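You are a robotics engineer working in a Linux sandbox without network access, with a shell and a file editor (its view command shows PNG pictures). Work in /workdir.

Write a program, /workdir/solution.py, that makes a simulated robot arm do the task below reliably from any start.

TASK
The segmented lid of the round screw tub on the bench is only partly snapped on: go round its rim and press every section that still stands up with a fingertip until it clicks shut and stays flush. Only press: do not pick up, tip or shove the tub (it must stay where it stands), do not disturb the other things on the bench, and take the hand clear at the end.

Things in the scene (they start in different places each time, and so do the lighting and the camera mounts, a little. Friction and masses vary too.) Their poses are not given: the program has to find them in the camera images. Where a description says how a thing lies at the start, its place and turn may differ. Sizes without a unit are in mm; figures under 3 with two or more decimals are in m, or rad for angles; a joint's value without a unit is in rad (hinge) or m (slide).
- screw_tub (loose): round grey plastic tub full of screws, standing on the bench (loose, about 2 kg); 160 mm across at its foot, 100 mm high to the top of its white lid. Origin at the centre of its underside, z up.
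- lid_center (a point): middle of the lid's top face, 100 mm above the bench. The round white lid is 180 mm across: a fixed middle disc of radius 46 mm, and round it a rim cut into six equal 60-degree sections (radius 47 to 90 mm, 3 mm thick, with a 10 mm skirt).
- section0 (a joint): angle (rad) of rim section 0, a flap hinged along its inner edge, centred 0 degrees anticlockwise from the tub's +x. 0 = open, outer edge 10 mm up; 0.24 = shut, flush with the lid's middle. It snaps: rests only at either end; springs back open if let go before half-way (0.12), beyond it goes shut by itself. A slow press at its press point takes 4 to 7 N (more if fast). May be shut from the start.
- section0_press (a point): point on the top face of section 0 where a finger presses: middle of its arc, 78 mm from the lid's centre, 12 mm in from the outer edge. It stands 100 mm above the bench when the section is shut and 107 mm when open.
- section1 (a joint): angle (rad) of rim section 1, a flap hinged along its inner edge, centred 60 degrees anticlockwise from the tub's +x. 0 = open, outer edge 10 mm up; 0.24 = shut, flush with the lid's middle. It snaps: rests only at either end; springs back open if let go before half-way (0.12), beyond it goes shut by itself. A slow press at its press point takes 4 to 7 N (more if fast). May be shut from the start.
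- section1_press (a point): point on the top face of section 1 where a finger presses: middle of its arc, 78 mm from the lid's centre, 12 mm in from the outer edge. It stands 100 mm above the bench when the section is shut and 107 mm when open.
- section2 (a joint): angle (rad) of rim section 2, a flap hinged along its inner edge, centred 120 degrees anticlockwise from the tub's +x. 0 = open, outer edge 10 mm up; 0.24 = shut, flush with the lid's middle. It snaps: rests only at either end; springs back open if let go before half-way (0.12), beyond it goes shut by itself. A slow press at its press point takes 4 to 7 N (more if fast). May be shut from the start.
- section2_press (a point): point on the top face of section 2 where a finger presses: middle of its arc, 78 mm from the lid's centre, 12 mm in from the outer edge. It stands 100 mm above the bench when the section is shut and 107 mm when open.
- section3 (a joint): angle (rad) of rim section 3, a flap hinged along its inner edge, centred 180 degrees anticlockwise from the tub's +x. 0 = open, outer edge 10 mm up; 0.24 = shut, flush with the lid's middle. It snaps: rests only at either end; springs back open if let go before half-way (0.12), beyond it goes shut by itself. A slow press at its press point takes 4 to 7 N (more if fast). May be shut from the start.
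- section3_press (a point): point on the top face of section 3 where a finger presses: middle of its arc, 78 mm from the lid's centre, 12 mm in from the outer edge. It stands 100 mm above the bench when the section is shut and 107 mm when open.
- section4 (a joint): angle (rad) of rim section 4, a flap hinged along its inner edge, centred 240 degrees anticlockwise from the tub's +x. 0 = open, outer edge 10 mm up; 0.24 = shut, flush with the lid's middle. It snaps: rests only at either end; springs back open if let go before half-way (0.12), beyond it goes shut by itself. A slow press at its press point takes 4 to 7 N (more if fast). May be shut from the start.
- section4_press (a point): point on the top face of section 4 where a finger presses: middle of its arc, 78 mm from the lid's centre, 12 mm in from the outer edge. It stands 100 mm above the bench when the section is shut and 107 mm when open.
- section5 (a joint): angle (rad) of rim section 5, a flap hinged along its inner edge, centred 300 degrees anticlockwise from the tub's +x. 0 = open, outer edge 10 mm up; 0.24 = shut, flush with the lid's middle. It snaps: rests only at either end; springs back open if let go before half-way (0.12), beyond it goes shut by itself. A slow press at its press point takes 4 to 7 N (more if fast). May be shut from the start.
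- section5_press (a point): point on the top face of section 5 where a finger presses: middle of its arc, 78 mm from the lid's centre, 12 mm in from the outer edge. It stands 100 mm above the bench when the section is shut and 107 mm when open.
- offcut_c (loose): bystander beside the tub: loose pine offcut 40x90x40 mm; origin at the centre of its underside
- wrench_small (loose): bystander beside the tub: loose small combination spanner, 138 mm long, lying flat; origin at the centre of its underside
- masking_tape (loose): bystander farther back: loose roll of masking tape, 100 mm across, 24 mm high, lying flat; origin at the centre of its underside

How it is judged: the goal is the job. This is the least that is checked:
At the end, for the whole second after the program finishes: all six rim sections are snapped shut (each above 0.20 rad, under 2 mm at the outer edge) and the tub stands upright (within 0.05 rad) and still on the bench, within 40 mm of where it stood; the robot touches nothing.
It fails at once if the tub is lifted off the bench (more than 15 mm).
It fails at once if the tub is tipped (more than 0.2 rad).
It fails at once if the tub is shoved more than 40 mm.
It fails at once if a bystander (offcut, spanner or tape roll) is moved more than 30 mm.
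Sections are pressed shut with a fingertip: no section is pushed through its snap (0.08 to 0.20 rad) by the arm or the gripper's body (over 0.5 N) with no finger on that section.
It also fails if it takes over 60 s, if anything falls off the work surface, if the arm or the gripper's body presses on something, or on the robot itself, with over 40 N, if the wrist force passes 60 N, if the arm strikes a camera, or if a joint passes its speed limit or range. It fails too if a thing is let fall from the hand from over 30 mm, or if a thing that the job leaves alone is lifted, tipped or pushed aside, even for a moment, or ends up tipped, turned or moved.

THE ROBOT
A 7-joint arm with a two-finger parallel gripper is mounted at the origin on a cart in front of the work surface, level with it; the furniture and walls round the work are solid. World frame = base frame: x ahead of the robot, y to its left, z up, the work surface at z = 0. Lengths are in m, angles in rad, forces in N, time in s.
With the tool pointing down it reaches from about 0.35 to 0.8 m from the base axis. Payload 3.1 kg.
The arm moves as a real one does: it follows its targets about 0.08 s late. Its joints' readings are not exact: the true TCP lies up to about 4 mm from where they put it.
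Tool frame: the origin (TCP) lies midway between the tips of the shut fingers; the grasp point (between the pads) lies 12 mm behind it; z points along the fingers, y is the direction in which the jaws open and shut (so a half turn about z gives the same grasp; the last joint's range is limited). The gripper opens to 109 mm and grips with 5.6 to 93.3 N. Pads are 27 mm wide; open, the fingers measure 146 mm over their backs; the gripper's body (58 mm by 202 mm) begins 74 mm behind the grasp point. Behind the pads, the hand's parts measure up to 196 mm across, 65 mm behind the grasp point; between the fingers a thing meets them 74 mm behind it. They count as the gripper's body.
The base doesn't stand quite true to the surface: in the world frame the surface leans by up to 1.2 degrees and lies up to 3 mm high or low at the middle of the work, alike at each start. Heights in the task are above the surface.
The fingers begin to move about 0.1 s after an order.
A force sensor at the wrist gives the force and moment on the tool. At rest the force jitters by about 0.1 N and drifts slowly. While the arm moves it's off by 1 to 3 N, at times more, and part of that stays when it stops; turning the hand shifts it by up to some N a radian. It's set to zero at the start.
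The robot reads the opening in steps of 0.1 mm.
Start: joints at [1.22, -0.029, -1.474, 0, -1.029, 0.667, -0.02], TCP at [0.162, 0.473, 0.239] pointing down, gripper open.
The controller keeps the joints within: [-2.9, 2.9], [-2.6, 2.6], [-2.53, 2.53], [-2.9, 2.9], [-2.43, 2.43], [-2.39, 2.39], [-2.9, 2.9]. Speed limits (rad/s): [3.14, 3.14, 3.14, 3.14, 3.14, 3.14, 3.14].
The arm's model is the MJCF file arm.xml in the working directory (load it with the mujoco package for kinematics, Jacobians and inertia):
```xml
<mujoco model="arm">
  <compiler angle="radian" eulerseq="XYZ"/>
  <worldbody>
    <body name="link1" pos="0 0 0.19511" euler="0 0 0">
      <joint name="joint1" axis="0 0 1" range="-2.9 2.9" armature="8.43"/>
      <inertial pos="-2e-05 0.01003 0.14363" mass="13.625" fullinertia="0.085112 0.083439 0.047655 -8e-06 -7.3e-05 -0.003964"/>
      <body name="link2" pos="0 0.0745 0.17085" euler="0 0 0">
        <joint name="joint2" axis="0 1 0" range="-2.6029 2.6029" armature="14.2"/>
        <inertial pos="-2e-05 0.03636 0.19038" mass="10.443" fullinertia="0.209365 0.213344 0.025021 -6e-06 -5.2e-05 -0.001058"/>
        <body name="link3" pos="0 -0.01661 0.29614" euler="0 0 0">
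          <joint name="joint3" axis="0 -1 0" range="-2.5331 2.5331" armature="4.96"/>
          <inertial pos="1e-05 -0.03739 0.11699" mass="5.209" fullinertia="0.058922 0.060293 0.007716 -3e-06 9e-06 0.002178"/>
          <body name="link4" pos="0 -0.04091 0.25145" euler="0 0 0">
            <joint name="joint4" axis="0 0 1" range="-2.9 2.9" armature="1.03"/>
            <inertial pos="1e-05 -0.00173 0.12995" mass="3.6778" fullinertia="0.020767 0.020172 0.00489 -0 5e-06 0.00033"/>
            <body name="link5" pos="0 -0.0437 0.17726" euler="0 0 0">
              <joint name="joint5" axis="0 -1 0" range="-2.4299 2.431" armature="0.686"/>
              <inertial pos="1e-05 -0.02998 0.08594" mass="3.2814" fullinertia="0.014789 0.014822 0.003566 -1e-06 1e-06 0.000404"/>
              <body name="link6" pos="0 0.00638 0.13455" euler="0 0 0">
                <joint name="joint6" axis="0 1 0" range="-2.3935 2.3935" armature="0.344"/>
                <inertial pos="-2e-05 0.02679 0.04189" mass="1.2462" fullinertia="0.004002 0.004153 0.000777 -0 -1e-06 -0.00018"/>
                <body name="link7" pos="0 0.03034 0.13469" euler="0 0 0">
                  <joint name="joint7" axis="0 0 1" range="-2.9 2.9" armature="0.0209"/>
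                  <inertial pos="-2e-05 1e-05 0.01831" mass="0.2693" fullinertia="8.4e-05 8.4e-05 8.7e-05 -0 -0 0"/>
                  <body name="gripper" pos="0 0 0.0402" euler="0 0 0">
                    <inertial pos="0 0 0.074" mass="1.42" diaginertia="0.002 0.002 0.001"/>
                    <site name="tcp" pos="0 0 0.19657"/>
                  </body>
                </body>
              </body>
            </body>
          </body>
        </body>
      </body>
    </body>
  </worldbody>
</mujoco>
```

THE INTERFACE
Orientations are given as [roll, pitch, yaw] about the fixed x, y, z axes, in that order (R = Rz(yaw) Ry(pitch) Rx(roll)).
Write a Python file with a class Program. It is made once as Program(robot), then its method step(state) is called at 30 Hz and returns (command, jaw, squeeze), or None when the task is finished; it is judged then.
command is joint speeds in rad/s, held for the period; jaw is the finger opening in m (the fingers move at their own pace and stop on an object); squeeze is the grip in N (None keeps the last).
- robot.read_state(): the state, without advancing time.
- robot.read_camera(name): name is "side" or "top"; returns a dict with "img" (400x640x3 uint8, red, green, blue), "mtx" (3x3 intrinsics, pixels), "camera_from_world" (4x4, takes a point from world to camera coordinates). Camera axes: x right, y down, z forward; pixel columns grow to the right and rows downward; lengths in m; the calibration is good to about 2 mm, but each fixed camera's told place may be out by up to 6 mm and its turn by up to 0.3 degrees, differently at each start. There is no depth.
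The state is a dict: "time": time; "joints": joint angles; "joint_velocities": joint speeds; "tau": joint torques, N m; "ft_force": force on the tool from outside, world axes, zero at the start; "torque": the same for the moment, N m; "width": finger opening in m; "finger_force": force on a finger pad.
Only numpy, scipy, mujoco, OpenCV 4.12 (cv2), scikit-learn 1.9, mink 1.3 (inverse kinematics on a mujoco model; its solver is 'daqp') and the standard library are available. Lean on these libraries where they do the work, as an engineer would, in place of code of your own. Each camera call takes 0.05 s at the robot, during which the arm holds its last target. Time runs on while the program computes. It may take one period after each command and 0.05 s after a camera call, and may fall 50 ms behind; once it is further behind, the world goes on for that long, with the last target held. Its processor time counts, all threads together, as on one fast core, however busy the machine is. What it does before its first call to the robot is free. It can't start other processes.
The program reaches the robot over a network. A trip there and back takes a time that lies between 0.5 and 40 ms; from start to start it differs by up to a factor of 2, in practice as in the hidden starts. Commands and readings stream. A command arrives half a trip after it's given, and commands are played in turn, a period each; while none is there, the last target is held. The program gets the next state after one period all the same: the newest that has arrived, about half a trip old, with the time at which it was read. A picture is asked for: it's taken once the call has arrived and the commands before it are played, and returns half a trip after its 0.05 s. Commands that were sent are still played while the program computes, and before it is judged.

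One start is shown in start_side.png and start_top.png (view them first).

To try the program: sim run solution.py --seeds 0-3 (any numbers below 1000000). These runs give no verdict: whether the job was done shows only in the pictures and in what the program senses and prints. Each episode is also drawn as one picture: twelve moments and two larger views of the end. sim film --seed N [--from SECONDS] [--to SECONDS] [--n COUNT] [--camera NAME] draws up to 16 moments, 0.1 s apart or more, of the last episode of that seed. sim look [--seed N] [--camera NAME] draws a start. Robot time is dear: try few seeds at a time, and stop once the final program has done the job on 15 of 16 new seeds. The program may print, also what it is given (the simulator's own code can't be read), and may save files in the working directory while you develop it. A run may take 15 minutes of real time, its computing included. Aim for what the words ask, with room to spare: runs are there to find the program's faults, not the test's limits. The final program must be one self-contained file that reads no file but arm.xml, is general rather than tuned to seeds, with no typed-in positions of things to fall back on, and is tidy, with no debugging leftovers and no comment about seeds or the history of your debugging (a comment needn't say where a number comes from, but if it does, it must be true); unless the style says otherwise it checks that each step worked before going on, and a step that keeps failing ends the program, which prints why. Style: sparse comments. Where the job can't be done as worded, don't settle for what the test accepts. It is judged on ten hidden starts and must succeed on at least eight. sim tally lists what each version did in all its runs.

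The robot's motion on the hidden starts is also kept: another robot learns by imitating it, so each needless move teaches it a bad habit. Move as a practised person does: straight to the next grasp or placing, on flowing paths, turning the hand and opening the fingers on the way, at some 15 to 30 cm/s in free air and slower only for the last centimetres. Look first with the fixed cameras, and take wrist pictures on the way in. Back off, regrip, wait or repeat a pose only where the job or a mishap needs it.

View /workdir/start_side.png

View /workdir/start_top.png

```bash
cd /workdir; ls -la; sim --help; sim run --help; sim look --help; sim film --help; nproc
```

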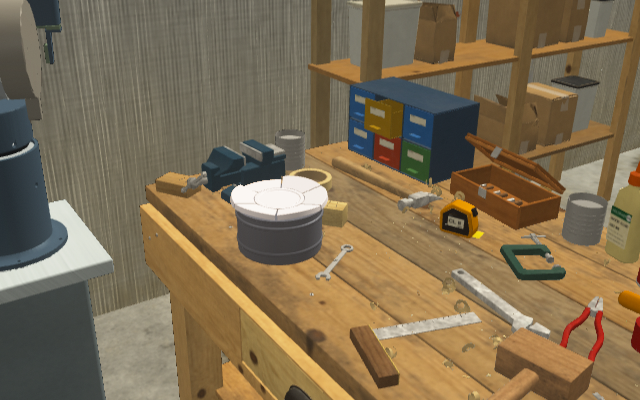

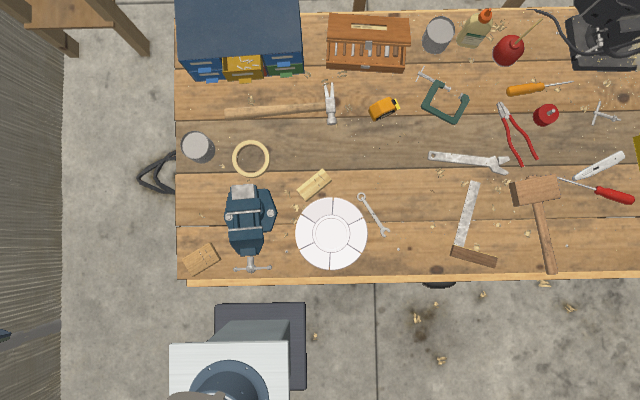

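```text
total 768
drwxr-xr-x  3 agent agent   4096 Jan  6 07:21 .
drwxr-xr-x 23 root  root    4096 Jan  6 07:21 ..
-rw-r--r--  1 agent agent   2431 Jan  1  1970 arm.xml
drwxr-xr-x  2 agent agent   4096 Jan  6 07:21 pics
-rw-r--r--  1 agent agent 366594 Jan  1  1970 start_side.png
-rw-r--r--  1 agent agent 397923 Jan  1  1970 start_top.png
usage: sim [-h] {run,look,film,tally} ...

positional arguments:
  {run,look,film,tally}

options:
  -h, --help            show this help message and exit
usage: sim run [-h] [--seeds SEEDS] [--film] program

positional arguments:
  program

options:
  -h, --help     show this help message and exit
  --seeds SEEDS
  --film
usage: sim look [-h] [--seed SEED] [--camera CAMERA]

options:
  -h, --help       show this help message and exit
  --seed SEED
  --camera CAMERA
usage: sim film [-h] [--seed SEED] [--from START] [--to STOP] [--n N]
                [--camera CAMERA]

options:
  -h, --help       show this help message and exit
  --seed SEED
  --from START
  --to STOP
  --n N
  --camera CAMERA
4
```

```bash
cd /workdir; mkdir -p data; cat > grab.py <<'E'
import numpy as np, pickle, time, os
class Program:
    def __init__(s, robot):
        s.r=robot
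    def step(s, st):
        d={n:s.r.read_camera(n) for n in ('top','side')}
        d['st']=st
        k=len(os.listdir('/workdir/data'))
        pickle.dump(d,open(f'/workdir/data/g{k:02d}.pkl','wb'))
        print(k,st)
        for n in ('top','side'): print(d[n]['mtx'],np.linalg.inv(d[n]['camera_from_world']))
        return None
E
sim run grab.py --seeds 0-7; ls data pics; sim tally
```

```text
seed 0: ran (1.47 s)
  peaks (forces smoothed over 0.04 s; joint_speed as a share of its limit): {'wrist_N': 0.06, 'joint_speed': 0.0}
  printed:
    0 {'time': 0.0, 'joints': array([ 1.22001182e+00, -2.18306364e-02, -1.47455868e+00,  1.43337606e-03,
           -1.03197353e+00,  6.67358350e-01, -1.99843883e-02]), 'joint_velocities': array([-0.00196025, -0.00100871, -0.00156174,  0.00070809,  0.00098797,
            0.00269214,  0.00018731]), 'tau': array([-1.68506008e-01, -4.88170422e+01,  5.31124901e+01, -2.69782013e+00,
            3.97326381e+00, -1.81376294e-01,  6.45216080e-03]), 'ft_force': array([0., 0., 0.]), 'torque': array([-0.00295233, -0.00190967, -0.00444077]), 'finger_force': 0.0, 'width': 0.10944000000000001}
    [[523.03116967   0.         320.62476251]
     [  0.         523.03116967 210.31551108]
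     [  0.           0.           1.        ]] [[ 0.00271389 -0.99875975  0.04971516  0.45332188]
     [-0.99994606 -0.00320881 -0.00987798 -0.23599912]
     [ 0.01002526 -0.04968567 -0.99871459  1.40442529]
     [ 0.          0.          0.          1.        ]]
    [[678.57845363   0.         321.51308002]
     [  0.         678.57845363 199.94743325]
     [  0.           0.           1.        ]] [[ 0.82492782 -0.2479405   0.50795629 -0.16481317]
     [-0.56487443 -0.32938965  0.75658399 -1.26990731]
     [-0.02027227 -0.9110587  -0.41177794  0.63250661]
     [ 0.          0.          0.          1.        ]]
seed 1: ran (1.48 s)
  peaks (forces smoothed over 0.04 s; joint_speed as a share of its limit): {'wrist_N': 0.06, 'joint_speed': 0.0}
  printed:
    2 {'time': 0.0, 'joints': array([ 1.22002159e+00, -2.18216800e-02, -1.47457231e+00,  1.42364826e-03,
           -1.03197077e+00,  6.67384200e-01, -2.00037050e-02]), 'joint_velocities': array([-0.00165487, -0.00023314,  0.00242264,  0.00251475,  0.00125012,
            0.00110693,  0.00078562]), 'tau': array([-1.67582973e-01, -4.88101740e+01,  5.31157919e+01, -2.68964424e+00,
            3.97938196e+00, -1.78738404e-01,  6.34462243e-03]), 'ft_force': array([0., 0., 0.]), 'torque': array([ 0.0043822 , -0.01002626,  0.00296637]), 'finger_force': 0.0, 'width': 0.10944000000000001}
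    [[523.03116967   0.         320.62476251]
     [  0.         523.03116967 210.31551108]
     [  0.           0.           1.        ]] [[-0.01927074 -0.99949823  0.02513827  0.45307964]
     [-0.9997075   0.0188951  -0.01509599 -0.24672778]
     [ 0.01461343 -0.02542183 -0.99957     1.40003436]
     [ 0.          0.          0.          1.        ]]
    [[678.57845363   0.         321.51308002]
     [  0.         678.57845363 199.94743325]
     [  0.           0.           1.        ]] [[ 0.83090977 -0.2522762   0.49592909 -0.14713454]
     [-0.55634859 -0.36376251  0.74709644 -1.26471721]
     [-0.00807424 -0.89667918 -0.44260733  0.65559213]
     [ 0.          0.          0.          1.        ]]
seed 2: ran (1.48 s)
  peaks (forces smoothed over 0.04 s; joint_speed as a share of its limit): {'wrist_N': 0.06, 'joint_speed': 0.0}
  printed:
    3 {'time': 0.0, 'joints': array([ 1.22003475e+00, -2.18213455e-02, -1.47456603e+00,  1.43246472e-03,
           -1.03198140e+00,  6.67392040e-01, -1.99971920e-02]), 'joint_velocities': array([ 1.42997080e-03,  6.00104346e-04,  1.41935340e-03, -8.14406809e-04,
            9.92317692e-04,  4.13425151e-05,  1.40068548e-04]), 'tau': array([-1.68629914e-01, -4.88164783e+01,  5.31055267e+01, -2.69789504e+00,
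            3.97514544e+00, -1.80910156e-01, -9.76940789e-04]), 'ft_force': array([0., 0., 0.]), 'torque': array([ 0.00110364,  0.00575777, -0.0031359 ]), 'finger_force': 0.0, 'width': 0.10944000000000001}
    [[523.03116967   0.         320.62476251]
     [  0.         523.03116967 210.31551108]
     [  0.           0.           1.        ]] [[-0.02943219 -0.99844123  0.04742206  0.43947197]
     [-0.99955766  0.02919609 -0.00566386 -0.25400422]
     [ 0.00427049 -0.04756778 -0.99885888  1.42902369]
     [ 0.          0.          0.          1.        ]]
    [[678.57845363   0.         321.51308002]
     [  0.         678.57845363 199.94743325]
     [  0.           0.           1.        ]] [[ 0.83496055 -0.2369575   0.49668101 -0.14207587]
     [-0.55006021 -0.33218168  0.7662174  -1.2698119 ]
     [-0.01657263 -0.91296576 -0.40769949  0.65070162]
     [ 0.          0.          0.          1.        ]]
seed 3: ran (1.48 s)
  peaks (forces smoothed over 0.04 s; joint_speed as a share of its limit): {'wrist_N': 0.06, 'joint_speed': 0.0}
  printed:
    1 {'time': 0.0, 'joints': array([ 1.22002527e+00, -2.18231040e-02, -1.47457579e+00,  1.43135410e-03,
           -1.03195762e+00,  6.67379051e-01, -1.99941104e-02]), 'joint_velocities': array([ 3.39862659e-04,  1.01227197e-03, -2.44306993e-04, -3.28165043e-04,
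           -1.94635584e-05, -1.74895547e-03, -1.32272913e-04]), 'tau': array([-1.61656847e-01, -4.88135453e+01,  5.31091126e+01, -2.70416749e+00,
            3.97496688e+00, -1.76923649e-01,  7.77805622e-03]), 'ft_force': array([0., 0., 0.]), 'torque': array([-0.00291654, -0.00405452, -0.00620007]), 'finger_force': 0.0, 'width': 0.10944000000000001}
    [[523.03116967   0.         320.62476251]
     [  0.         523.03116967 210.31551108]
     [  0.           0.           1.        ]] [[-0.01251614 -0.99937572  0.0330381   0.454701  ]
     [-0.99990567  0.0123222  -0.00606717 -0.2544742 ]
     [ 0.00565628 -0.03311092 -0.99943568  1.42388101]
     [ 0.          0.          0.          1.        ]]
    [[678.57845363   0.         321.51308002]
     [  0.         678.57845363 199.94743325]
     [  0.           0.           1.        ]] [[ 0.83837449 -0.20787751  0.50389995 -0.16513676]
     [-0.54427841 -0.3698156   0.75299232 -1.27229646]
     [ 0.0298199  -0.90555142 -0.4231872   0.64751527]
     [ 0.          0.          0.          1.        ]]
seed 4: ran (1.48 s)
  peaks (forces smoothed over 0.04 s; joint_speed as a share of its limit): {'wrist_N': 0.06, 'joint_speed': 0.0}
  printed:
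    6 {'time': 0.0, 'joints': array([ 1.22002390e+00, -2.18212686e-02, -1.47456879e+00,  1.43919034e-03,
           -1.03196873e+00,  6.67378384e-01, -2.00153180e-02]), 'joint_velocities': array([-0.00047568, -0.0010712 , -0.00079094,  0.00120062,  0.0007815 ,
           -0.00089661, -0.00013769]), 'tau': array([-1.66165122e-01, -4.88220368e+01,  5.31066027e+01, -2.69663548e+00,
            3.97184242e+00, -1.71868240e-01, -2.64077423e-03]), 'ft_force': array([0., 0., 0.]), 'torque': array([ 0.01151611, -0.00827135,  0.01236698]), 'finger_force': 0.0, 'width': 0.10944000000000001}
    [[523.03116967   0.         320.62476251]
     [  0.         523.03116967 210.31551108]
     [  0.           0.           1.        ]] [[-0.03238642 -0.99806572  0.05306536  0.45494953]
     [-0.99937379  0.03158033 -0.01595951 -0.24755969]
     [ 0.01425282 -0.053549   -0.9984635   1.39656007]
     [ 0.          0.          0.          1.        ]]
    [[678.57845363   0.         321.51308002]
     [  0.         678.57845363 199.94743325]
     [  0.           0.           1.        ]] [[ 0.82949451 -0.21928994  0.51366408 -0.15716451]
     [-0.55809825 -0.36095847  0.74715147 -1.26342607]
     [ 0.0215686  -0.90643307 -0.4217984   0.65674449]
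     [ 0.          0.          0.          1.        ]]
seed 5: ran (1.48 s)
  peaks (forces smoothed over 0.04 s; joint_speed as a share of its limit): {'wrist_N': 0.06, 'joint_speed': 0.0}
  printed:
    5 {'time': 0.0, 'joints': array([ 1.22002600e+00, -2.18316312e-02, -1.47457133e+00,  1.41645068e-03,
           -1.03196687e+00,  6.67366105e-01, -2.00182780e-02]), 'joint_velocities': array([-0.00089619, -0.00199501,  0.00080288,  0.00067554,  0.00090107,
           -0.00311221, -0.00134851]), 'tau': array([-1.63300391e-01, -4.88237050e+01,  5.31128976e+01, -2.70732891e+00,
            3.97060303e+00, -1.82615875e-01,  9.25499103e-03]), 'ft_force': array([0., 0., 0.]), 'torque': array([-0.00097324,  0.00260506,  0.00417595]), 'finger_force': 0.0, 'width': 0.10944000000000001}
    [[523.03116967   0.         320.62476251]
     [  0.         523.03116967 210.31551108]
     [  0.           0.           1.        ]] [[-0.02027964 -0.99801925  0.05955088  0.42846866]
     [-0.99973141  0.01957404 -0.01240837 -0.24772425]
     [ 0.01121814 -0.05978652 -0.99814815  1.42807244]
     [ 0.          0.          0.          1.        ]]
    [[678.57845363   0.         321.51308002]
     [  0.         678.57845363 199.94743325]
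     [  0.           0.           1.        ]] [[ 0.84563421 -0.2363192   0.47859797 -0.13523671]
     [-0.53341969 -0.3420097   0.77362316 -1.27421321]
     [-0.01913685 -0.90949579 -0.41527242  0.64049857]
     [ 0.          0.          0.          1.        ]]
seed 6: ran (1.47 s)
  peaks (forces smoothed over 0.04 s; joint_speed as a share of its limit): {'wrist_N': 0.06, 'joint_speed': 0.0}
  printed:
    4 {'time': 0.0, 'joints': array([ 1.22001094e+00, -2.18332363e-02, -1.47457168e+00,  1.42716147e-03,
           -1.03198465e+00,  6.67390354e-01, -2.00013689e-02]), 'joint_velocities': array([ 2.65804919e-04, -1.23468386e-03, -4.98607325e-04,  1.35509504e-03,
            4.05590733e-04, -1.02419886e-03,  6.00855392e-05]), 'tau': array([-1.60340510e-01, -4.88105299e+01,  5.31127832e+01, -2.69658803e+00,
            3.96756812e+00, -1.77389581e-01,  1.54934207e-03]), 'ft_force': array([0., 0., 0.]), 'torque': array([0.00506644, 0.00184373, 0.00234985]), 'finger_force': 0.0, 'width': 0.10944000000000001}
    [[523.03116967   0.         320.62476251]
     [  0.         523.03116967 210.31551108]
     [  0.           0.           1.        ]] [[ 0.02483773 -0.99867792  0.04500544  0.43634661]
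     [-0.99967784 -0.0250475  -0.00410291 -0.26567572]
     [ 0.00522476 -0.04488904 -0.99897832  1.42540812]
     [ 0.          0.          0.          1.        ]]
    [[678.57845363   0.         321.51308002]
     [  0.         678.57845363 199.94743325]
     [  0.           0.           1.        ]] [[ 0.8385305  -0.22427125  0.49655715 -0.16207261]
     [-0.54481549 -0.35605608  0.75921021 -1.27551734]
     [ 0.00653317 -0.90715295 -0.42075033  0.65794239]
     [ 0.          0.          0.          1.        ]]
seed 7: ran (1.48 s)
  peaks (forces smoothed over 0.04 s; joint_speed as a share of its limit): {'wrist_N': 0.06, 'joint_speed': 0.0}
  printed:
    7 {'time': 0.0, 'joints': array([ 1.22001452e+00, -2.18209353e-02, -1.47457376e+00,  1.41269767e-03,
           -1.03196865e+00,  6.67369269e-01, -2.00018826e-02]), 'joint_velocities': array([ 2.22667792e-04,  3.95105375e-05,  1.88162786e-03, -4.88776115e-04,
            7.50106176e-04,  3.38749208e-04, -9.19739366e-04]), 'tau': array([-1.54413034e-01, -4.88212408e+01,  5.31013602e+01, -2.69023218e+00,
            3.97133743e+00, -1.88760366e-01,  6.95696287e-03]), 'ft_force': array([0., 0., 0.]), 'torque': array([-0.00618447,  0.00414165,  0.01121998]), 'finger_force': 0.0, 'width': 0.10944000000000001}
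    [[523.03116967   0.         320.62476251]
     [  0.         523.03116967 210.31551108]
     [  0.           0.           1.        ]] [[-0.0144798  -0.99945764  0.02957632  0.45378389]
     [-0.99919595  0.01335734 -0.03780247 -0.23653786]
     [ 0.03738691 -0.03009991 -0.99884744  1.3955418 ]
     [ 0.          0.          0.          1.        ]]
    [[678.57845363   0.         321.51308002]
     [  0.         678.57845363 199.94743325]
     [  0.           0.           1.        ]] [[ 0.84272757 -0.19893698  0.50023427 -0.16345308]
     [-0.53796134 -0.34605853  0.76866188 -1.28924689]
     [ 0.02019506 -0.91687926 -0.39865347  0.62621747]
     [ 0.          0.          0.          1.        ]]
8 run
data:
g00.pkl
g01.pkl
g02.pkl
g03.pkl
g04.pkl
g05.pkl
g06.pkl
g07.pkl

pics:
version 1, grab.py: 8 runs, on seeds 0-7; peak wrist force 0 N, highest fall 0 mm, largest shift of a thing to be left alone 0 mm
The program as it stands hasn't run.
```

```bash
cd /workdir; cat > view.py <<'E'
import pickle,cv2,numpy as np,glob
rows=[];full=[]
for f in sorted(glob.glob('data/g*.pkl')):
    d=pickle.load(open(f,'rb'))
    im=d['top']['img']; 
    m=(im.min(2)>200).astype(np.uint8); m=cv2.morphologyEx(m,cv2.MORPH_CLOSE,np.ones((3,3)))
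    dt=cv2.distanceTransform(m,cv2.DIST_L2,5); v,u=np.unravel_index(dt.argmax(),dt.shape)
    T=np.linalg.inv(d['top']['camera_from_world']); r=T[:3,:3]@np.linalg.solve(d['top']['mtx'],[u,v,1]); P=T[:3,3]+r*(0.1-T[2,3])/r[2]
    print(f,P,dt.max(),im[v,u])
    p=d['side']['mtx']@(d['side']['camera_from_world']@np.r_[P,1])[:3]; p=(p[:2]/p[2]).astype(int)
    a=cv2.resize(im[v-45:v+45,u-45:u+45],None,fx=4,fy=4,interpolation=cv2.INTER_CUBIC)
    b=cv2.resize(d['side']['img'][p[1]-30:p[1]+42,p[0]-60:p[0]+60],None,fx=5,fy=5,interpolation=cv2.INTER_CUBIC)
    rows.append(np.hstack([a,b])); full.append(im)
cv2.imwrite('v.png',np.hstack([np.vstack(rows[:4]),np.vstack(rows[4:8])])[:,:,::-1])
cv2.imwrite('f.png',np.hstack([np.vstack(full[:4]),np.vstack(full[4:8])])[:,:,::-1])
E
python view.py
```

View /workdir/v.png

View /workdir/f.png

```text
data/g00.pkl [ 0.49682093 -0.33479056  0.1       ] 34.0 [241 239 232]
data/g01.pkl [ 0.49844008 -0.32933527  0.1       ] 33.793793 [244 245 242]
data/g02.pkl [ 0.46994403 -0.224737    0.1       ] 25.178295 [237 236 215]
data/g03.pkl [ 0.55879873 -0.28710661  0.1       ] 33.987595 [240 242 235]
data/g04.pkl [ 0.48305492 -0.32820452  0.1       ] 34.181393 [223 228 235]
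data/g05.pkl [ 0.53787545 -0.32954189  0.1       ] 34.181393 [227 234 242]
data/g06.pkl [ 0.44572491 -0.33111749  0.1       ] 34.75659 [229 234 240]
data/g07.pkl [ 0.52267574 -0.28942737  0.1       ] 35.150394 [231 235 240]
```

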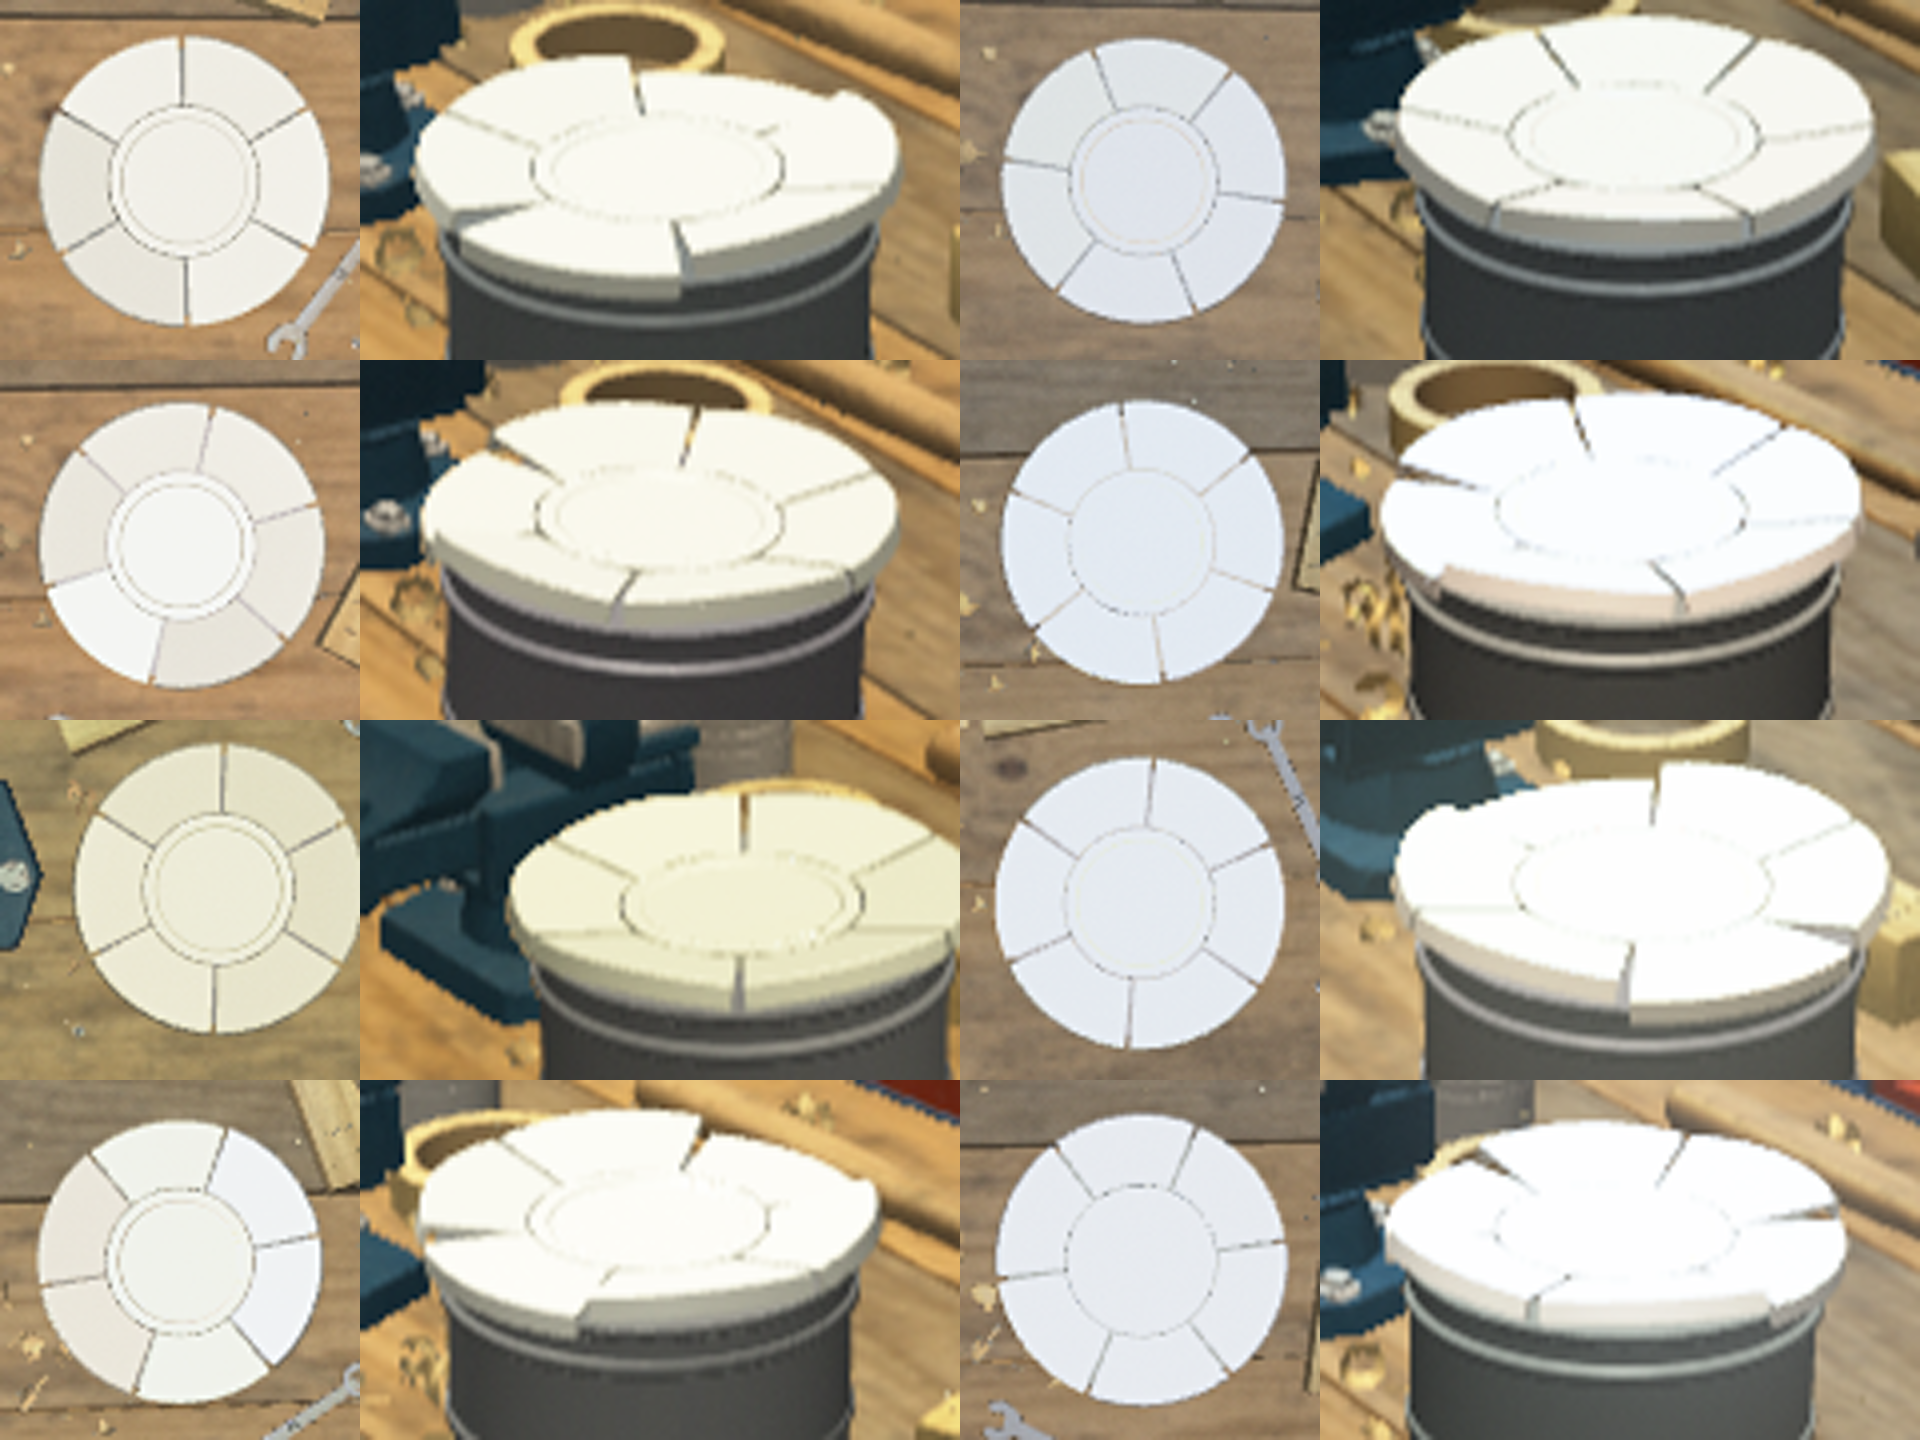

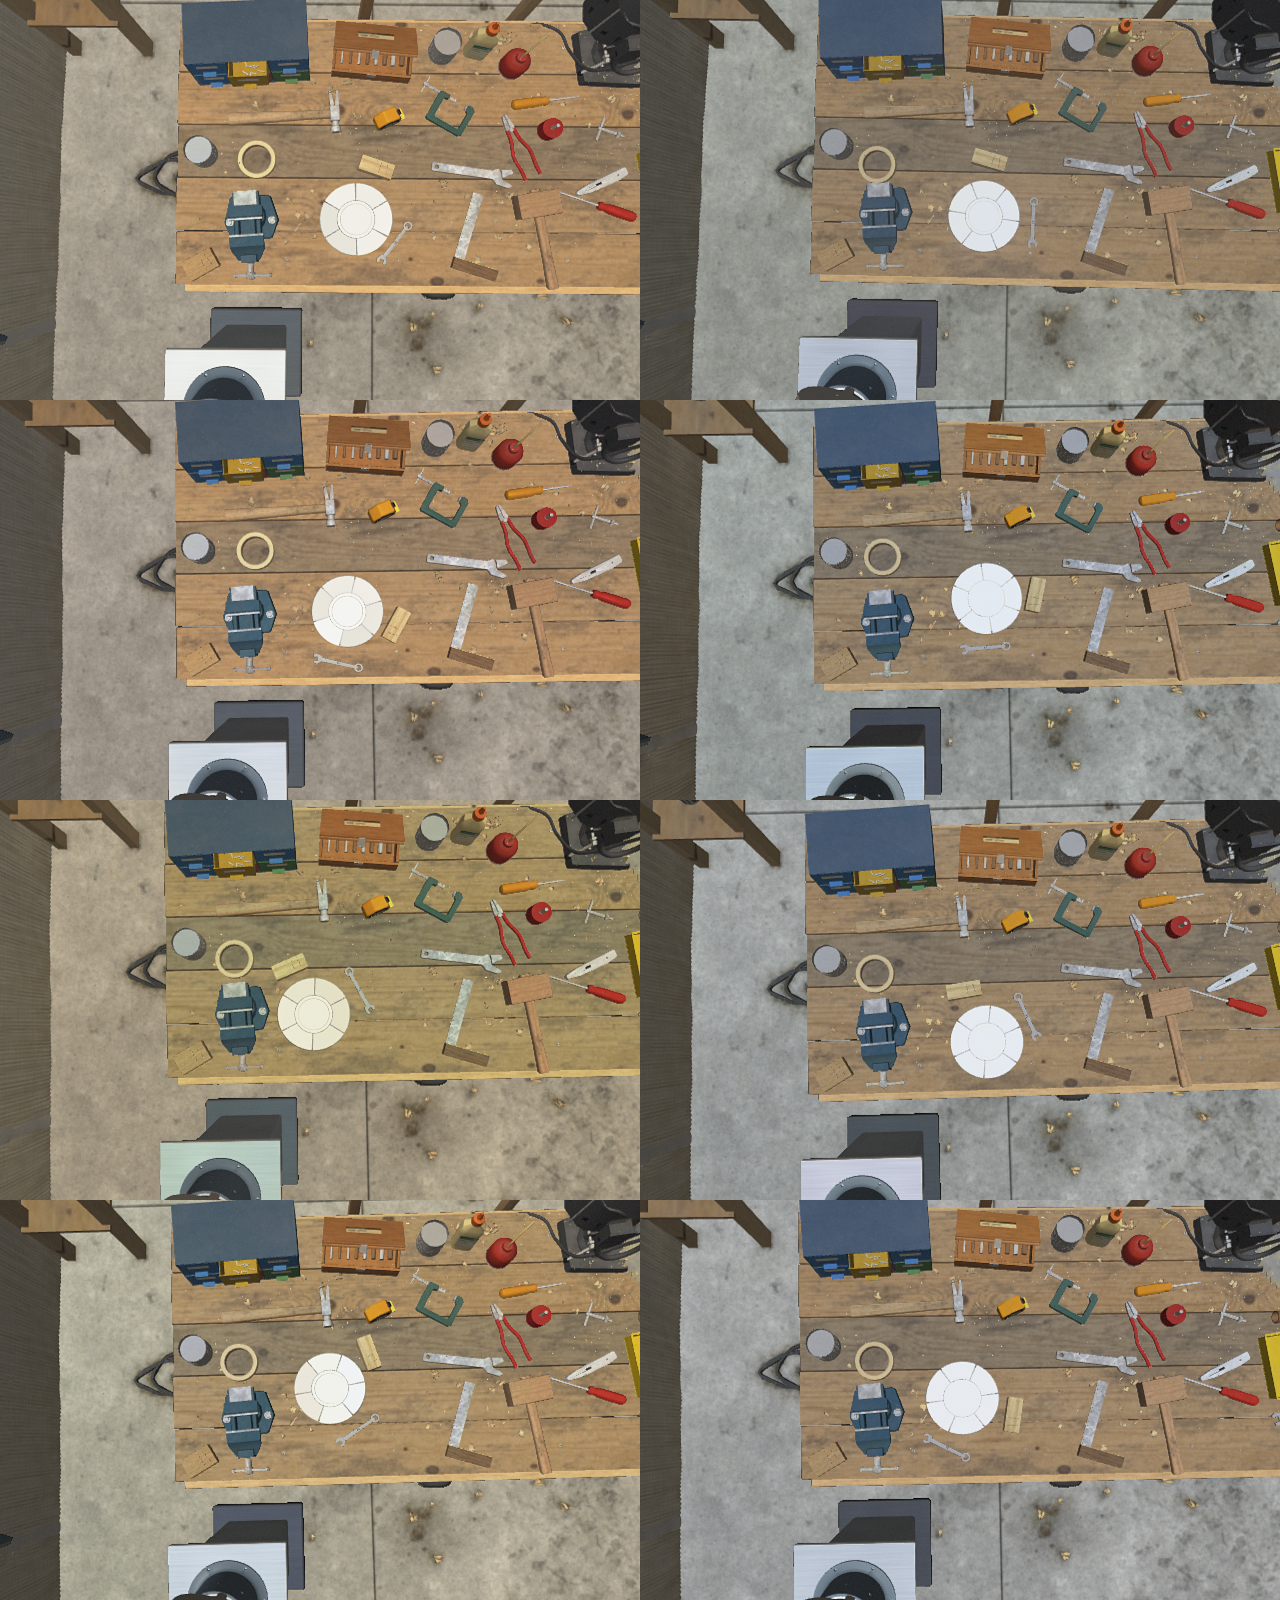

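```bash
cd /workdir; cat > vis.py <<'E'
import cv2
import mujoco
import numpy as np
from scipy.ndimage import gaussian_filter1d, map_coordinates, median_filter
from scipy.optimize import least_squares

DT = 1 / 30
UP = np.array([0.0, 0.0, 1.0])

LID_HEIGHT = 0.100
LID_RADIUS = 0.090
HINGE_RADIUS = 0.047
SKIRT = 0.010
OPEN_TILT = 0.24
SECTIONS = 6
SECTOR = 2 * np.pi / SECTIONS


class Failure(Exception):
    pass


def radial(angle):
    return np.stack([np.cos(angle), np.sin(angle), np.zeros_like(angle)], -1)


class View:
    """One picture, reduced to its whiteness (the darkest colour channel)."""

    def __init__(self, shot):
        self.white = shot["img"].min(axis=2).astype(np.float32)
        self.matrix = shot["mtx"] @ shot["camera_from_world"][:3]
        self.eye = np.linalg.inv(shot["camera_from_world"])[:3, 3]

    def project(self, points):
        h = points @ self.matrix[:, :3].T + self.matrix[:, 3]
        return h[..., :2] / h[..., 2:]

    def at_pixels(self, pixels):
        return map_coordinates(self.white, [pixels[..., 1], pixels[..., 0]], order=1, mode="nearest")

    def at_points(self, points):
        return self.at_pixels(self.project(points))


def find_lid(top):
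    """Centre of the white disc within the arm's reach."""
    cell = 0.005
    x, y = np.meshgrid(np.arange(0.1, 0.95, cell), np.arange(-0.95, 0.95, cell), indexing="ij")
    grid = np.stack([x, y, np.full_like(x, LID_HEIGHT)], -1)
    span = np.arange(-22, 23) * cell
    r = np.hypot(*np.meshgrid(span, span))
    inside = r < LID_RADIUS - cell
    around = (r > LID_RADIUS + cell) & (r < span[-1])
    contrast = cv2.filter2D(top.at_points(grid), -1, inside / inside.sum() - around / around.sum())
    reach = np.hypot(x, y)
    contrast[(reach < 0.3) | (reach > 0.85)] = 0
    if contrast.max() < 40:
        raise Failure("no white lid in the top picture")
    centre = grid.reshape(-1, 3)[contrast.argmax()]

    rays = radial(np.linspace(0, 2 * np.pi, 120, endpoint=False))
    radii = np.arange(LID_RADIUS - 0.012, LID_RADIUS + 0.012, 0.0005)
    profiles = top.at_points(centre + rays[:, None] * radii[:, None])
    edge = radii[gaussian_filter1d(profiles, 2, axis=1, order=1).argmin(axis=1)]
    rim = (centre + rays * edge[:, None])[:, :2]
    fit = least_squares(lambda c: np.linalg.norm(rim - c[:2], axis=1) - c[2],
                        [*centre[:2], LID_RADIUS], loss="soft_l1", f_scale=0.001)
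    if abs(fit.x[2] - LID_RADIUS) > 0.005 or np.median(np.abs(fit.fun)) > 0.002:
        raise Failure("the white patch in the top picture is not the lid")
    return np.array([*fit.x[:2], LID_HEIGHT])


def find_sections(top, centre):
    """Bearings of the sections' middles, from the dark seams between them."""
    angles = np.radians(np.arange(0, 360, 0.5))
    radii = np.linspace(HINGE_RADIUS + 0.006, LID_RADIUS - 0.006, 16)
    ring = top.at_points(centre + radial(angles)[:, None] * radii[:, None]).mean(axis=1)
    darkness = (median_filter(ring, 31, mode="wrap") - ring).reshape(SECTIONS, -1).mean(axis=0)
    darkness = gaussian_filter1d(darkness, 1.5, mode="wrap")
    if darkness.max() < 4:
        raise Failure("the lid's seams cannot be seen")
    return angles[darkness.argmax()] + SECTOR * (np.arange(SECTIONS) + 0.5)


def section_edge(centre, bearing, tilt, drop):
    """Points along a section's outer edge, `drop` below its top face."""
    spread = np.linspace(-0.43, 0.43, 15) * SECTOR
    out, along = radial(bearing), radial(bearing + np.pi / 2)
    arm = np.cos(tilt) * out + np.sin(tilt) * UP
    normal = np.cos(tilt) * UP - np.sin(tilt) * out
    return (centre + HINGE_RADIUS * out - drop * normal
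            + np.outer(LID_RADIUS * np.cos(spread) - HINGE_RADIUS, arm)
            + np.outer(LID_RADIUS * np.sin(spread), along))


def outward_normals(pixels):
    tangent = np.gradient(pixels, axis=0)
    return tangent[:, ::-1] * [-1, 1] / np.linalg.norm(tangent, axis=1, keepdims=True)


def edge_match(side, points, shifts):
    """Per shift and point, 0 to 1: how clearly the picture darkens outwards there."""
    pixels = side.project(points)
    offsets = np.multiply.outer([-2.2, -0.9, 0.9, 2.2], outward_normals(pixels))
    level = np.log(side.at_pixels(pixels + offsets[:, None] + shifts[:, None]) + 20)
    return np.tanh(np.maximum(level[:2].min(axis=0) - level[2:].max(axis=0), 0) / 0.4)


def section_match(side, centre, bearing, tilt, shifts):
    """Per shift, how well one section's outline at this tilt fits the side picture."""
    rim = section_edge(centre, bearing, tilt, 0)
    skirt = section_edge(centre, bearing, tilt, SKIRT)
    facing = np.sum((rim - centre)[:, :2] * (side.eye - rim)[:, :2], axis=1) > 0
    upper = edge_match(side, rim, shifts)
    lower = edge_match(side, skirt, shifts) if facing.any() else 0
    return np.where(facing, 0.35 * upper + 0.65 * lower, upper).mean(axis=1)


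def hinge_match(side, centre, shifts):
    """Per shift, the darkness of the groove round the fixed disc."""
    pixels = side.project(centre + (HINGE_RADIUS - 0.0005) * radial(np.linspace(0, 2 * np.pi, 60)))
    offsets = np.multiply.outer([-1.5, 0, 1.5], outward_normals(pixels))
    inner, groove, outer = side.at_pixels(pixels + offsets[:, None] + shifts[:, None])
    return np.tanh(np.maximum(np.minimum(inner, outer) - groove, 0) / 20).mean(axis=1)


def read_rim(side, centre, bearings, shift, search):
    """Which sections stand up, and the pixel shift that lays the lid's model on the picture."""
    for half, pitch in ((search, 1.0), (1.0, 0.25)):
        steps = np.arange(-half, half + pitch / 2, pitch)
        shifts = shift + np.stack(np.meshgrid(steps, steps), -1).reshape(-1, 2)
        match = np.array([[section_match(side, centre, b, tilt, shifts) for b in bearings]
                          for tilt in (0, OPEN_TILT)])
        total = match.max(axis=0).sum(axis=0) + 2 * hinge_match(side, centre, shifts)
        shift = shifts[total.argmax()]
    shut, raised = match[..., total.argmax()]
    return shut, raised, shift, total.max()


def triangulate(views, pixels, guess):
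    """Lid centre from both cameras and its known height, each weighted by its uncertainty."""
    def residuals(p):
        seen = [(view.project(p) - pixel) / 2.5 for view, pixel in zip(views, pixels)]
        return np.concatenate([*seen, [(p[2] - LID_HEIGHT) / 0.003]])
    return least_squares(residuals, guess, x_scale=0.001).x
E
cat > tv.py <<'E'
import pickle,glob,time,sys
from vis import *
np.set_printoptions(precision=2,suppress=True,linewidth=200)
rows=[]
for f in sorted(glob.glob('data/g*.pkl')):
    d=pickle.load(open(f,'rb')); t=time.process_time()
    top,side=View(d['top']),View(d['side'])
    c=find_lid(top); b=find_sections(top,c)
    sh,ra,s,tot=read_rim(side,c,b,np.zeros(2),12)
    p=triangulate([top,side],[top.project(c),side.project(c)+s],c)
    print(f,c*1e3,(p-c)*1e3,np.degrees(b[0]).round(1),s,round(tot,2),round(time.process_time()-t,2),'\n  ',sh,ra,(ra>sh)*1)
    o=(side.project(c)+s).astype(int)-[60,32]
    im=cv2.resize(d['side']['img'][o[1]:o[1]+72,o[0]:o[0]+120],None,fx=6,fy=6,interpolation=cv2.INTER_CUBIC)
    for k in range(6):
        for dr in (0,SKIRT):
            for q in side.project(section_edge(c,b[k],OPEN_TILT*(ra[k]>sh[k]),dr))+s:
                cv2.circle(im,tuple(((q-o+.5)*6).astype(int)),2,(255,0,0) if ra[k]>sh[k] else (0,180,0),-1)
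    rows.append(im)
cv2.imwrite('v.png',np.hstack([np.vstack(rows[:4]),np.vstack(rows[4:8])])[:,:,::-1])
E
python tv.py
```

View /workdir/v.png

```text
data/g00.pkl [ 497.75 -336.39  100.  ] [-3.56  0.68 -0.69] 31.0 [-2.75  1.75] 5.57 0.15 
   [0.89 0.02 0.5  0.56 0.07 0.3 ] [0.06 0.93 0.88 0.51 0.49 0.86] [0 1 1 0 1 1]
data/g01.pkl [ 496.5 -329.3  100. ] [-0.62  0.14 -0.11] 76.5 [-0.5   0.25] 5.91 0.14 
   [0.   0.96 0.2  0.16 0.33 0.02] [0.94 0.4  0.64 0.65 0.72 0.93] [1 0 1 1 1 1]
data/g02.pkl [ 477.94 -248.14  100.  ] [ 5.19 -5.82 -1.13] 86.5 [6.25 2.5 ] 5.59 0.12 
   [0.02 0.41 0.18 0.2  0.35 0.01] [0.95 0.97 0.59 0.52 0.77 0.85] [1 1 1 1 1 1]
data/g03.pkl [ 559.37 -285.7   100.  ] [-1.58  3.68  1.09] 69.0 [-2.75 -2.5 ] 5.21 0.11 
   [0.02 0.32 0.53 0.09 0.4  0.85] [0.93 0.91 0.54 0.51 0.7  0.  ] [1 1 1 1 1 0]
data/g04.pkl [ 484.24 -329.48  100.  ] [2.8  2.69 1.75] 52.5 [ 0.75 -4.25] 6.07 0.1 
   [0.   0.11 0.3  0.09 0.22 0.2 ] [0.92 0.93 0.8  0.61 0.7  0.96] [1 1 1 1 1 1]
data/g05.pkl [ 538.1  -329.89  100.  ] [-0.52  1.96  0.65] 37.5 [-1.25 -1.5 ] 5.18 0.11 
   [0.01 0.   0.61 0.18 0.22 0.27] [0.89 0.93 0.55 0.61 0.65 0.86] [1 1 0 1 1 1]
data/g06.pkl [ 445.21 -330.09  100.  ] [ 2.92 -3.72 -0.74] 82.5 [3.75 1.75] 4.93 0.12 
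   [0.92 0.28 0.14 0.37 0.22 0.  ] [0.08 0.85 0.53 0.51 0.63 0.9 ] [0 1 1 1 1 1]
data/g07.pkl [ 523.93 -289.43  100.  ] [-2.27  2.66  0.54] 67.0 [-2.75 -1.25] 4.73 0.12 
   [0.   0.79 0.29 0.15 0.49 0.  ] [0.89 0.42 0.66 0.45 0.59 0.91] [1 0 1 1 1 1]
```

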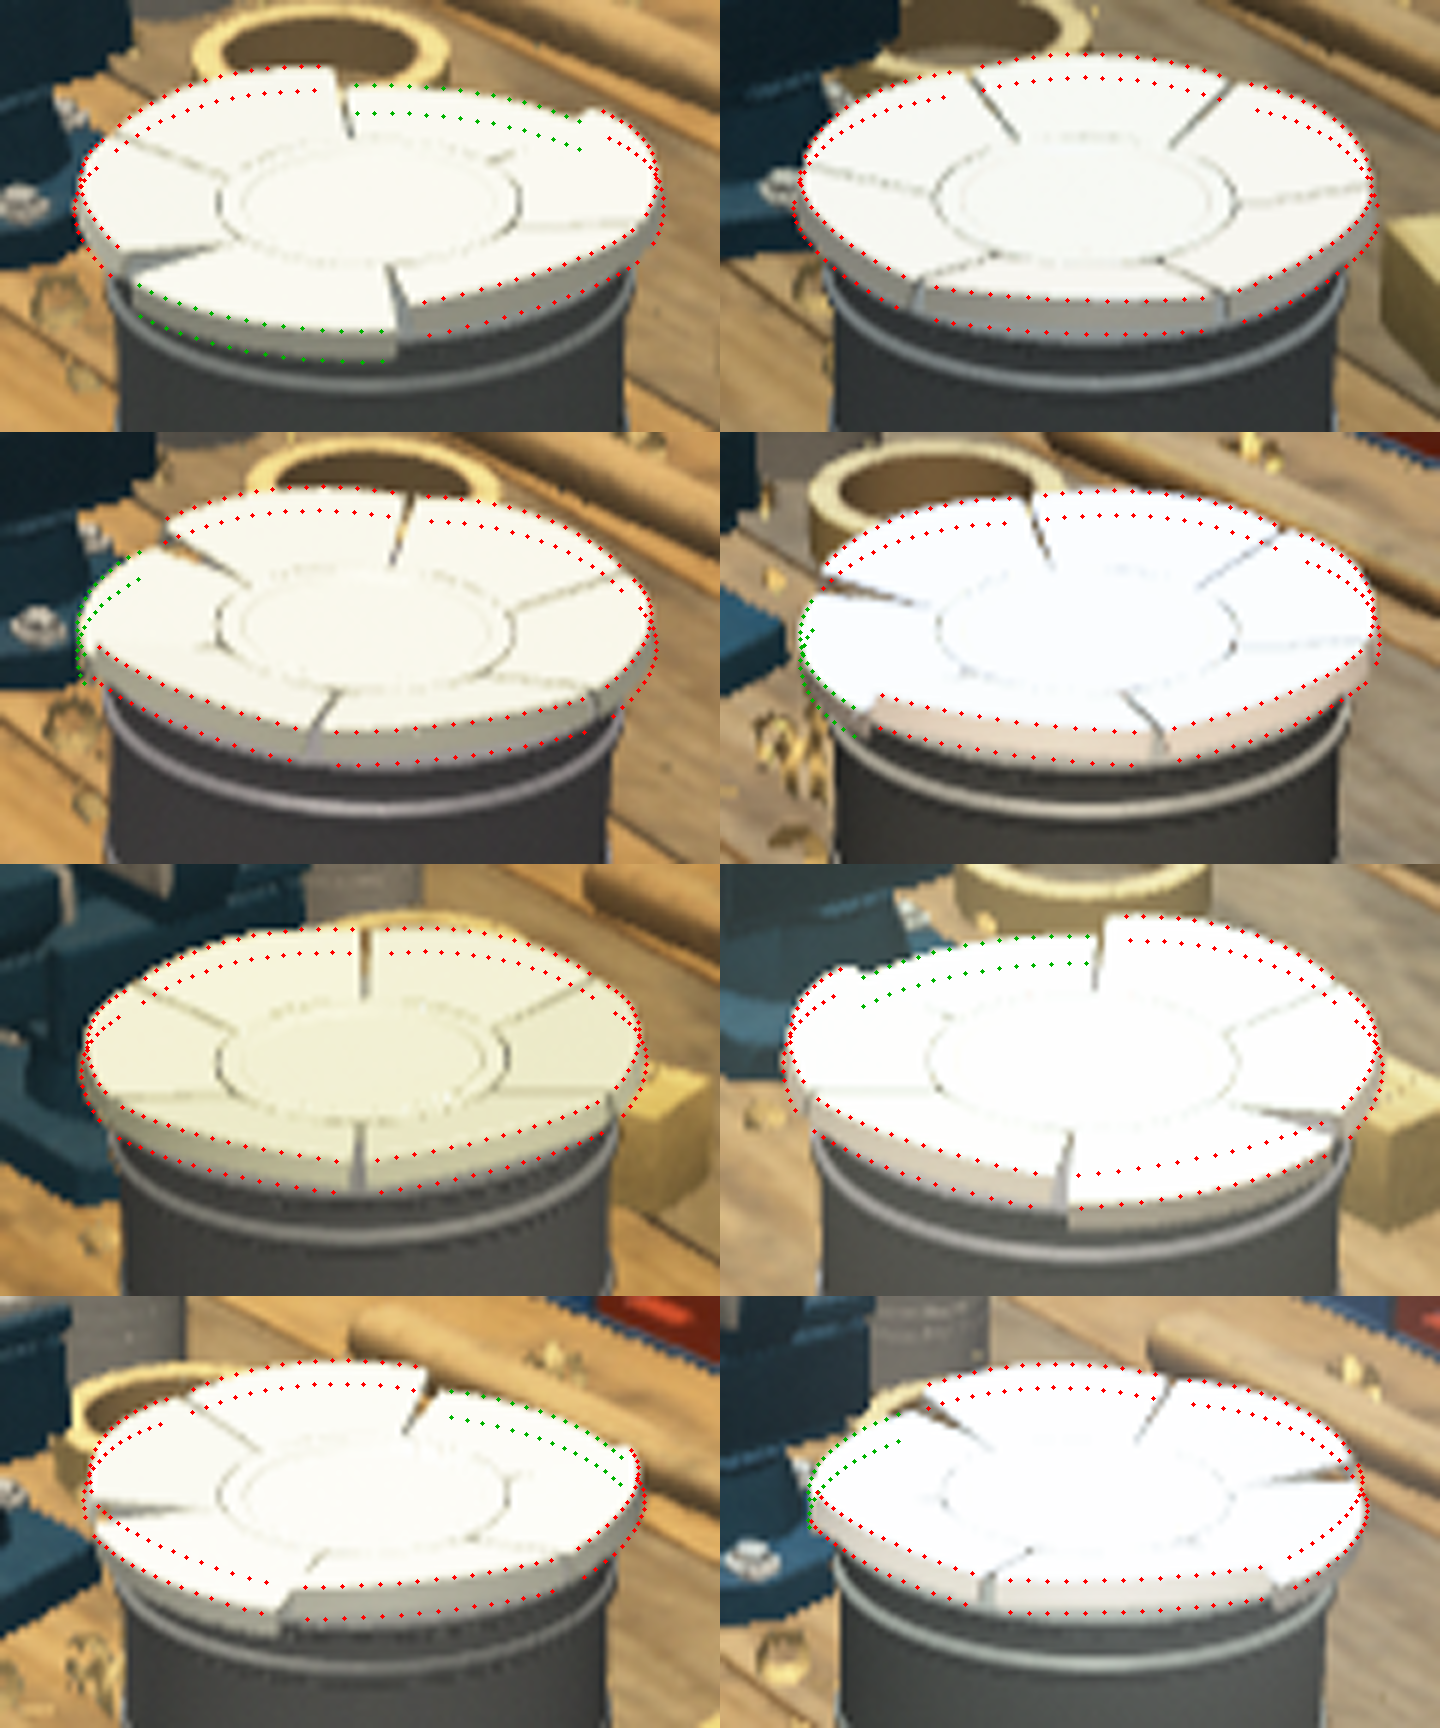

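```bash
cd /workdir; python - <<'E'
s=open('vis.py').read()
a=s.index('def edge_match'); b=s.index('def hinge_match')
s=s[:a]+'''def across(side, points, shifts, offsets):
    """Whiteness at pixel offsets outwards from a curve, indexed [offset, shift, point]."""
    pixels = side.project(points)
    tangent = np.gradient(pixels, axis=0)
    normal = tangent[:, ::-1] * [-1, 1] / np.linalg.norm(tangent, axis=1, keepdims=True)
    return side.at_pixels(pixels + np.multiply.outer(offsets, normal)[:, None] + shifts[:, None])


def ramp(value, low, high):
    return np.clip((value - low) / (high - low), 0, 1)


def section_match(side, centre, bearing, tilt, shifts):
    """Per shift, 0 to 1: how well one section's outline at this tilt fits the side picture."""
    rim = section_edge(centre, bearing, tilt, 0)
    face = side.at_pixels(side.project((rim + 2 * centre) / 3) + shifts[:, None]).max(axis=1, keepdims=True) + 1
    inner, outer = across(side, rim, shifts, [-1.1, 1.1]) / face
    upper = ramp(inner, 0.8, 0.95) * np.tanh(np.maximum(inner - outer, 0) / 0.15)
    inner, outer = across(side, section_edge(centre, bearing, tilt, SKIRT + 0.001), shifts, [-1.3, 1.3]) / face
    lower = ramp(outer, 0.55, 0.4) * ramp(inner - outer, 0.05, 0.25)
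    skirt_seen = np.sum((rim - centre)[:, :2] * (side.eye - rim)[:, :2], axis=1) > 0
    return np.where(skirt_seen, (upper + lower) / 2, upper).mean(axis=1)


'''+s[b:]
a=s.index('def outward_normals'); b=s.index('def across')
s=s[:a]+s[b:]
a=s.index('    pixels = side.project(centre + (HINGE'); b=s.index('    return np.tanh(np.maximum(np.minimum(inner')
s=s[:a]+'''    circle = centre + (HINGE_RADIUS - 0.0005) * radial(np.linspace(0, 2 * np.pi, 60))
    inner, groove, outer = across(side, circle, shifts, [-1.5, 0, 1.5])
'''+s[b:]
open('vis.py','w').write(s)
E
python tv.py
python - <<'E'
import mujoco,numpy as np
from scipy.spatial.transform import Rotation as R
m=mujoco.MjModel.from_xml_path('/workdir/arm.xml');d=mujoco.MjData(m)
d.qpos[:]=[1.22, -0.0218, -1.4746, 0, -1.032, 0.667, -0.02];mujoco.mj_forward(m,d);print(d.site_xpos,d.site_xmat.reshape(3,3),d.xpos)
E
```

```text
data/g00.pkl [ 497.75 -336.39  100.  ] [-3.56  0.68 -0.69] 31.0 [-2.75  1.75] 6.12 0.15 
   [0.92 0.06 0.28 0.67 0.   0.23] [0.   0.88 0.93 0.19 0.86 0.89] [0 1 1 0 1 1]
data/g01.pkl [ 496.5 -329.3  100. ] [-0.37 -0.02 -0.11] 76.5 [-0.25  0.25] 5.55 0.11 
   [0.   0.85 0.07 0.   0.23 0.06] [0.71 0.23 0.85 0.67 0.6  0.81] [1 0 1 1 1 1]
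data/g02.pkl [ 477.94 -248.14  100.  ] [ 4.94 -5.65 -1.13] 86.5 [6.  2.5] 6.15 0.08 
   [0.05 0.24 0.   0.   0.27 0.03] [0.96 0.99 0.73 0.82 0.79 0.92] [1 1 1 1 1 1]
data/g03.pkl [ 559.37 -285.7   100.  ] [-1.7   3.51  0.98] 69.0 [-2.75 -2.25] 5.94 0.09 
   [0.06 0.32 0.67 0.   0.17 0.93] [0.99 0.94 0.18 0.91 0.74 0.  ] [1 1 0 1 1 0]
data/g04.pkl [ 484.24 -329.48  100.  ] [2.8  2.69 1.75] 52.5 [ 0.75 -4.25] 6.49 0.09 
   [0.   0.14 0.04 0.   0.02 0.17] [0.86 0.91 0.91 0.91 0.79 0.96] [1 1 1 1 1 1]
data/g05.pkl [ 538.1  -329.89  100.  ] [-0.52  1.96  0.65] 37.5 [-1.25 -1.5 ] 6.1 0.11 
   [0.03 0.   0.73 0.   0.04 0.23] [0.99 1.   0.41 0.95 0.88 0.91] [1 1 0 1 1 1]
data/g06.pkl [ 445.21 -330.09  100.  ] [ 2.79 -3.37 -0.63] 82.5 [3.5 1.5] 5.74 0.11 
   [1.   0.25 0.01 0.65 0.3  0.01] [0.   0.91 0.83 0.06 0.79 1.  ] [0 1 1 0 1 1]
data/g07.pkl [ 523.93 -289.43  100.  ] [-2.38  2.49  0.43] 67.0 [-2.75 -1.  ] 5.62 0.12 
   [0.   0.93 0.09 0.07 0.65 0.  ] [1.   0.1  0.91 0.72 0.16 0.98] [1 0 1 1 0 1]
[[0.16161936 0.47076573 0.23450039]] [[-3.24778386e-01 -9.45783641e-01 -3.50765026e-03]
 [-9.45735087e-01  3.24797263e-01 -9.58554599e-03]
 [ 1.02051278e-02  2.04129774e-04 -9.99947905e-01]] [[ 0.          0.          0.        ]
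 [ 0.          0.          0.19511   ]
 [-0.0699629   0.02560161  0.36596   ]
 [-0.05658281  0.01383145  0.66202963]
 [ 0.06764462  0.23426746  0.69163101]
 [ 0.16917433  0.38455738  0.71249853]
 [ 0.19141459  0.46390017  0.60594104]
 [ 0.16244987  0.4730353   0.47125805]
 [ 0.16230886  0.47264996  0.43106015]]
```

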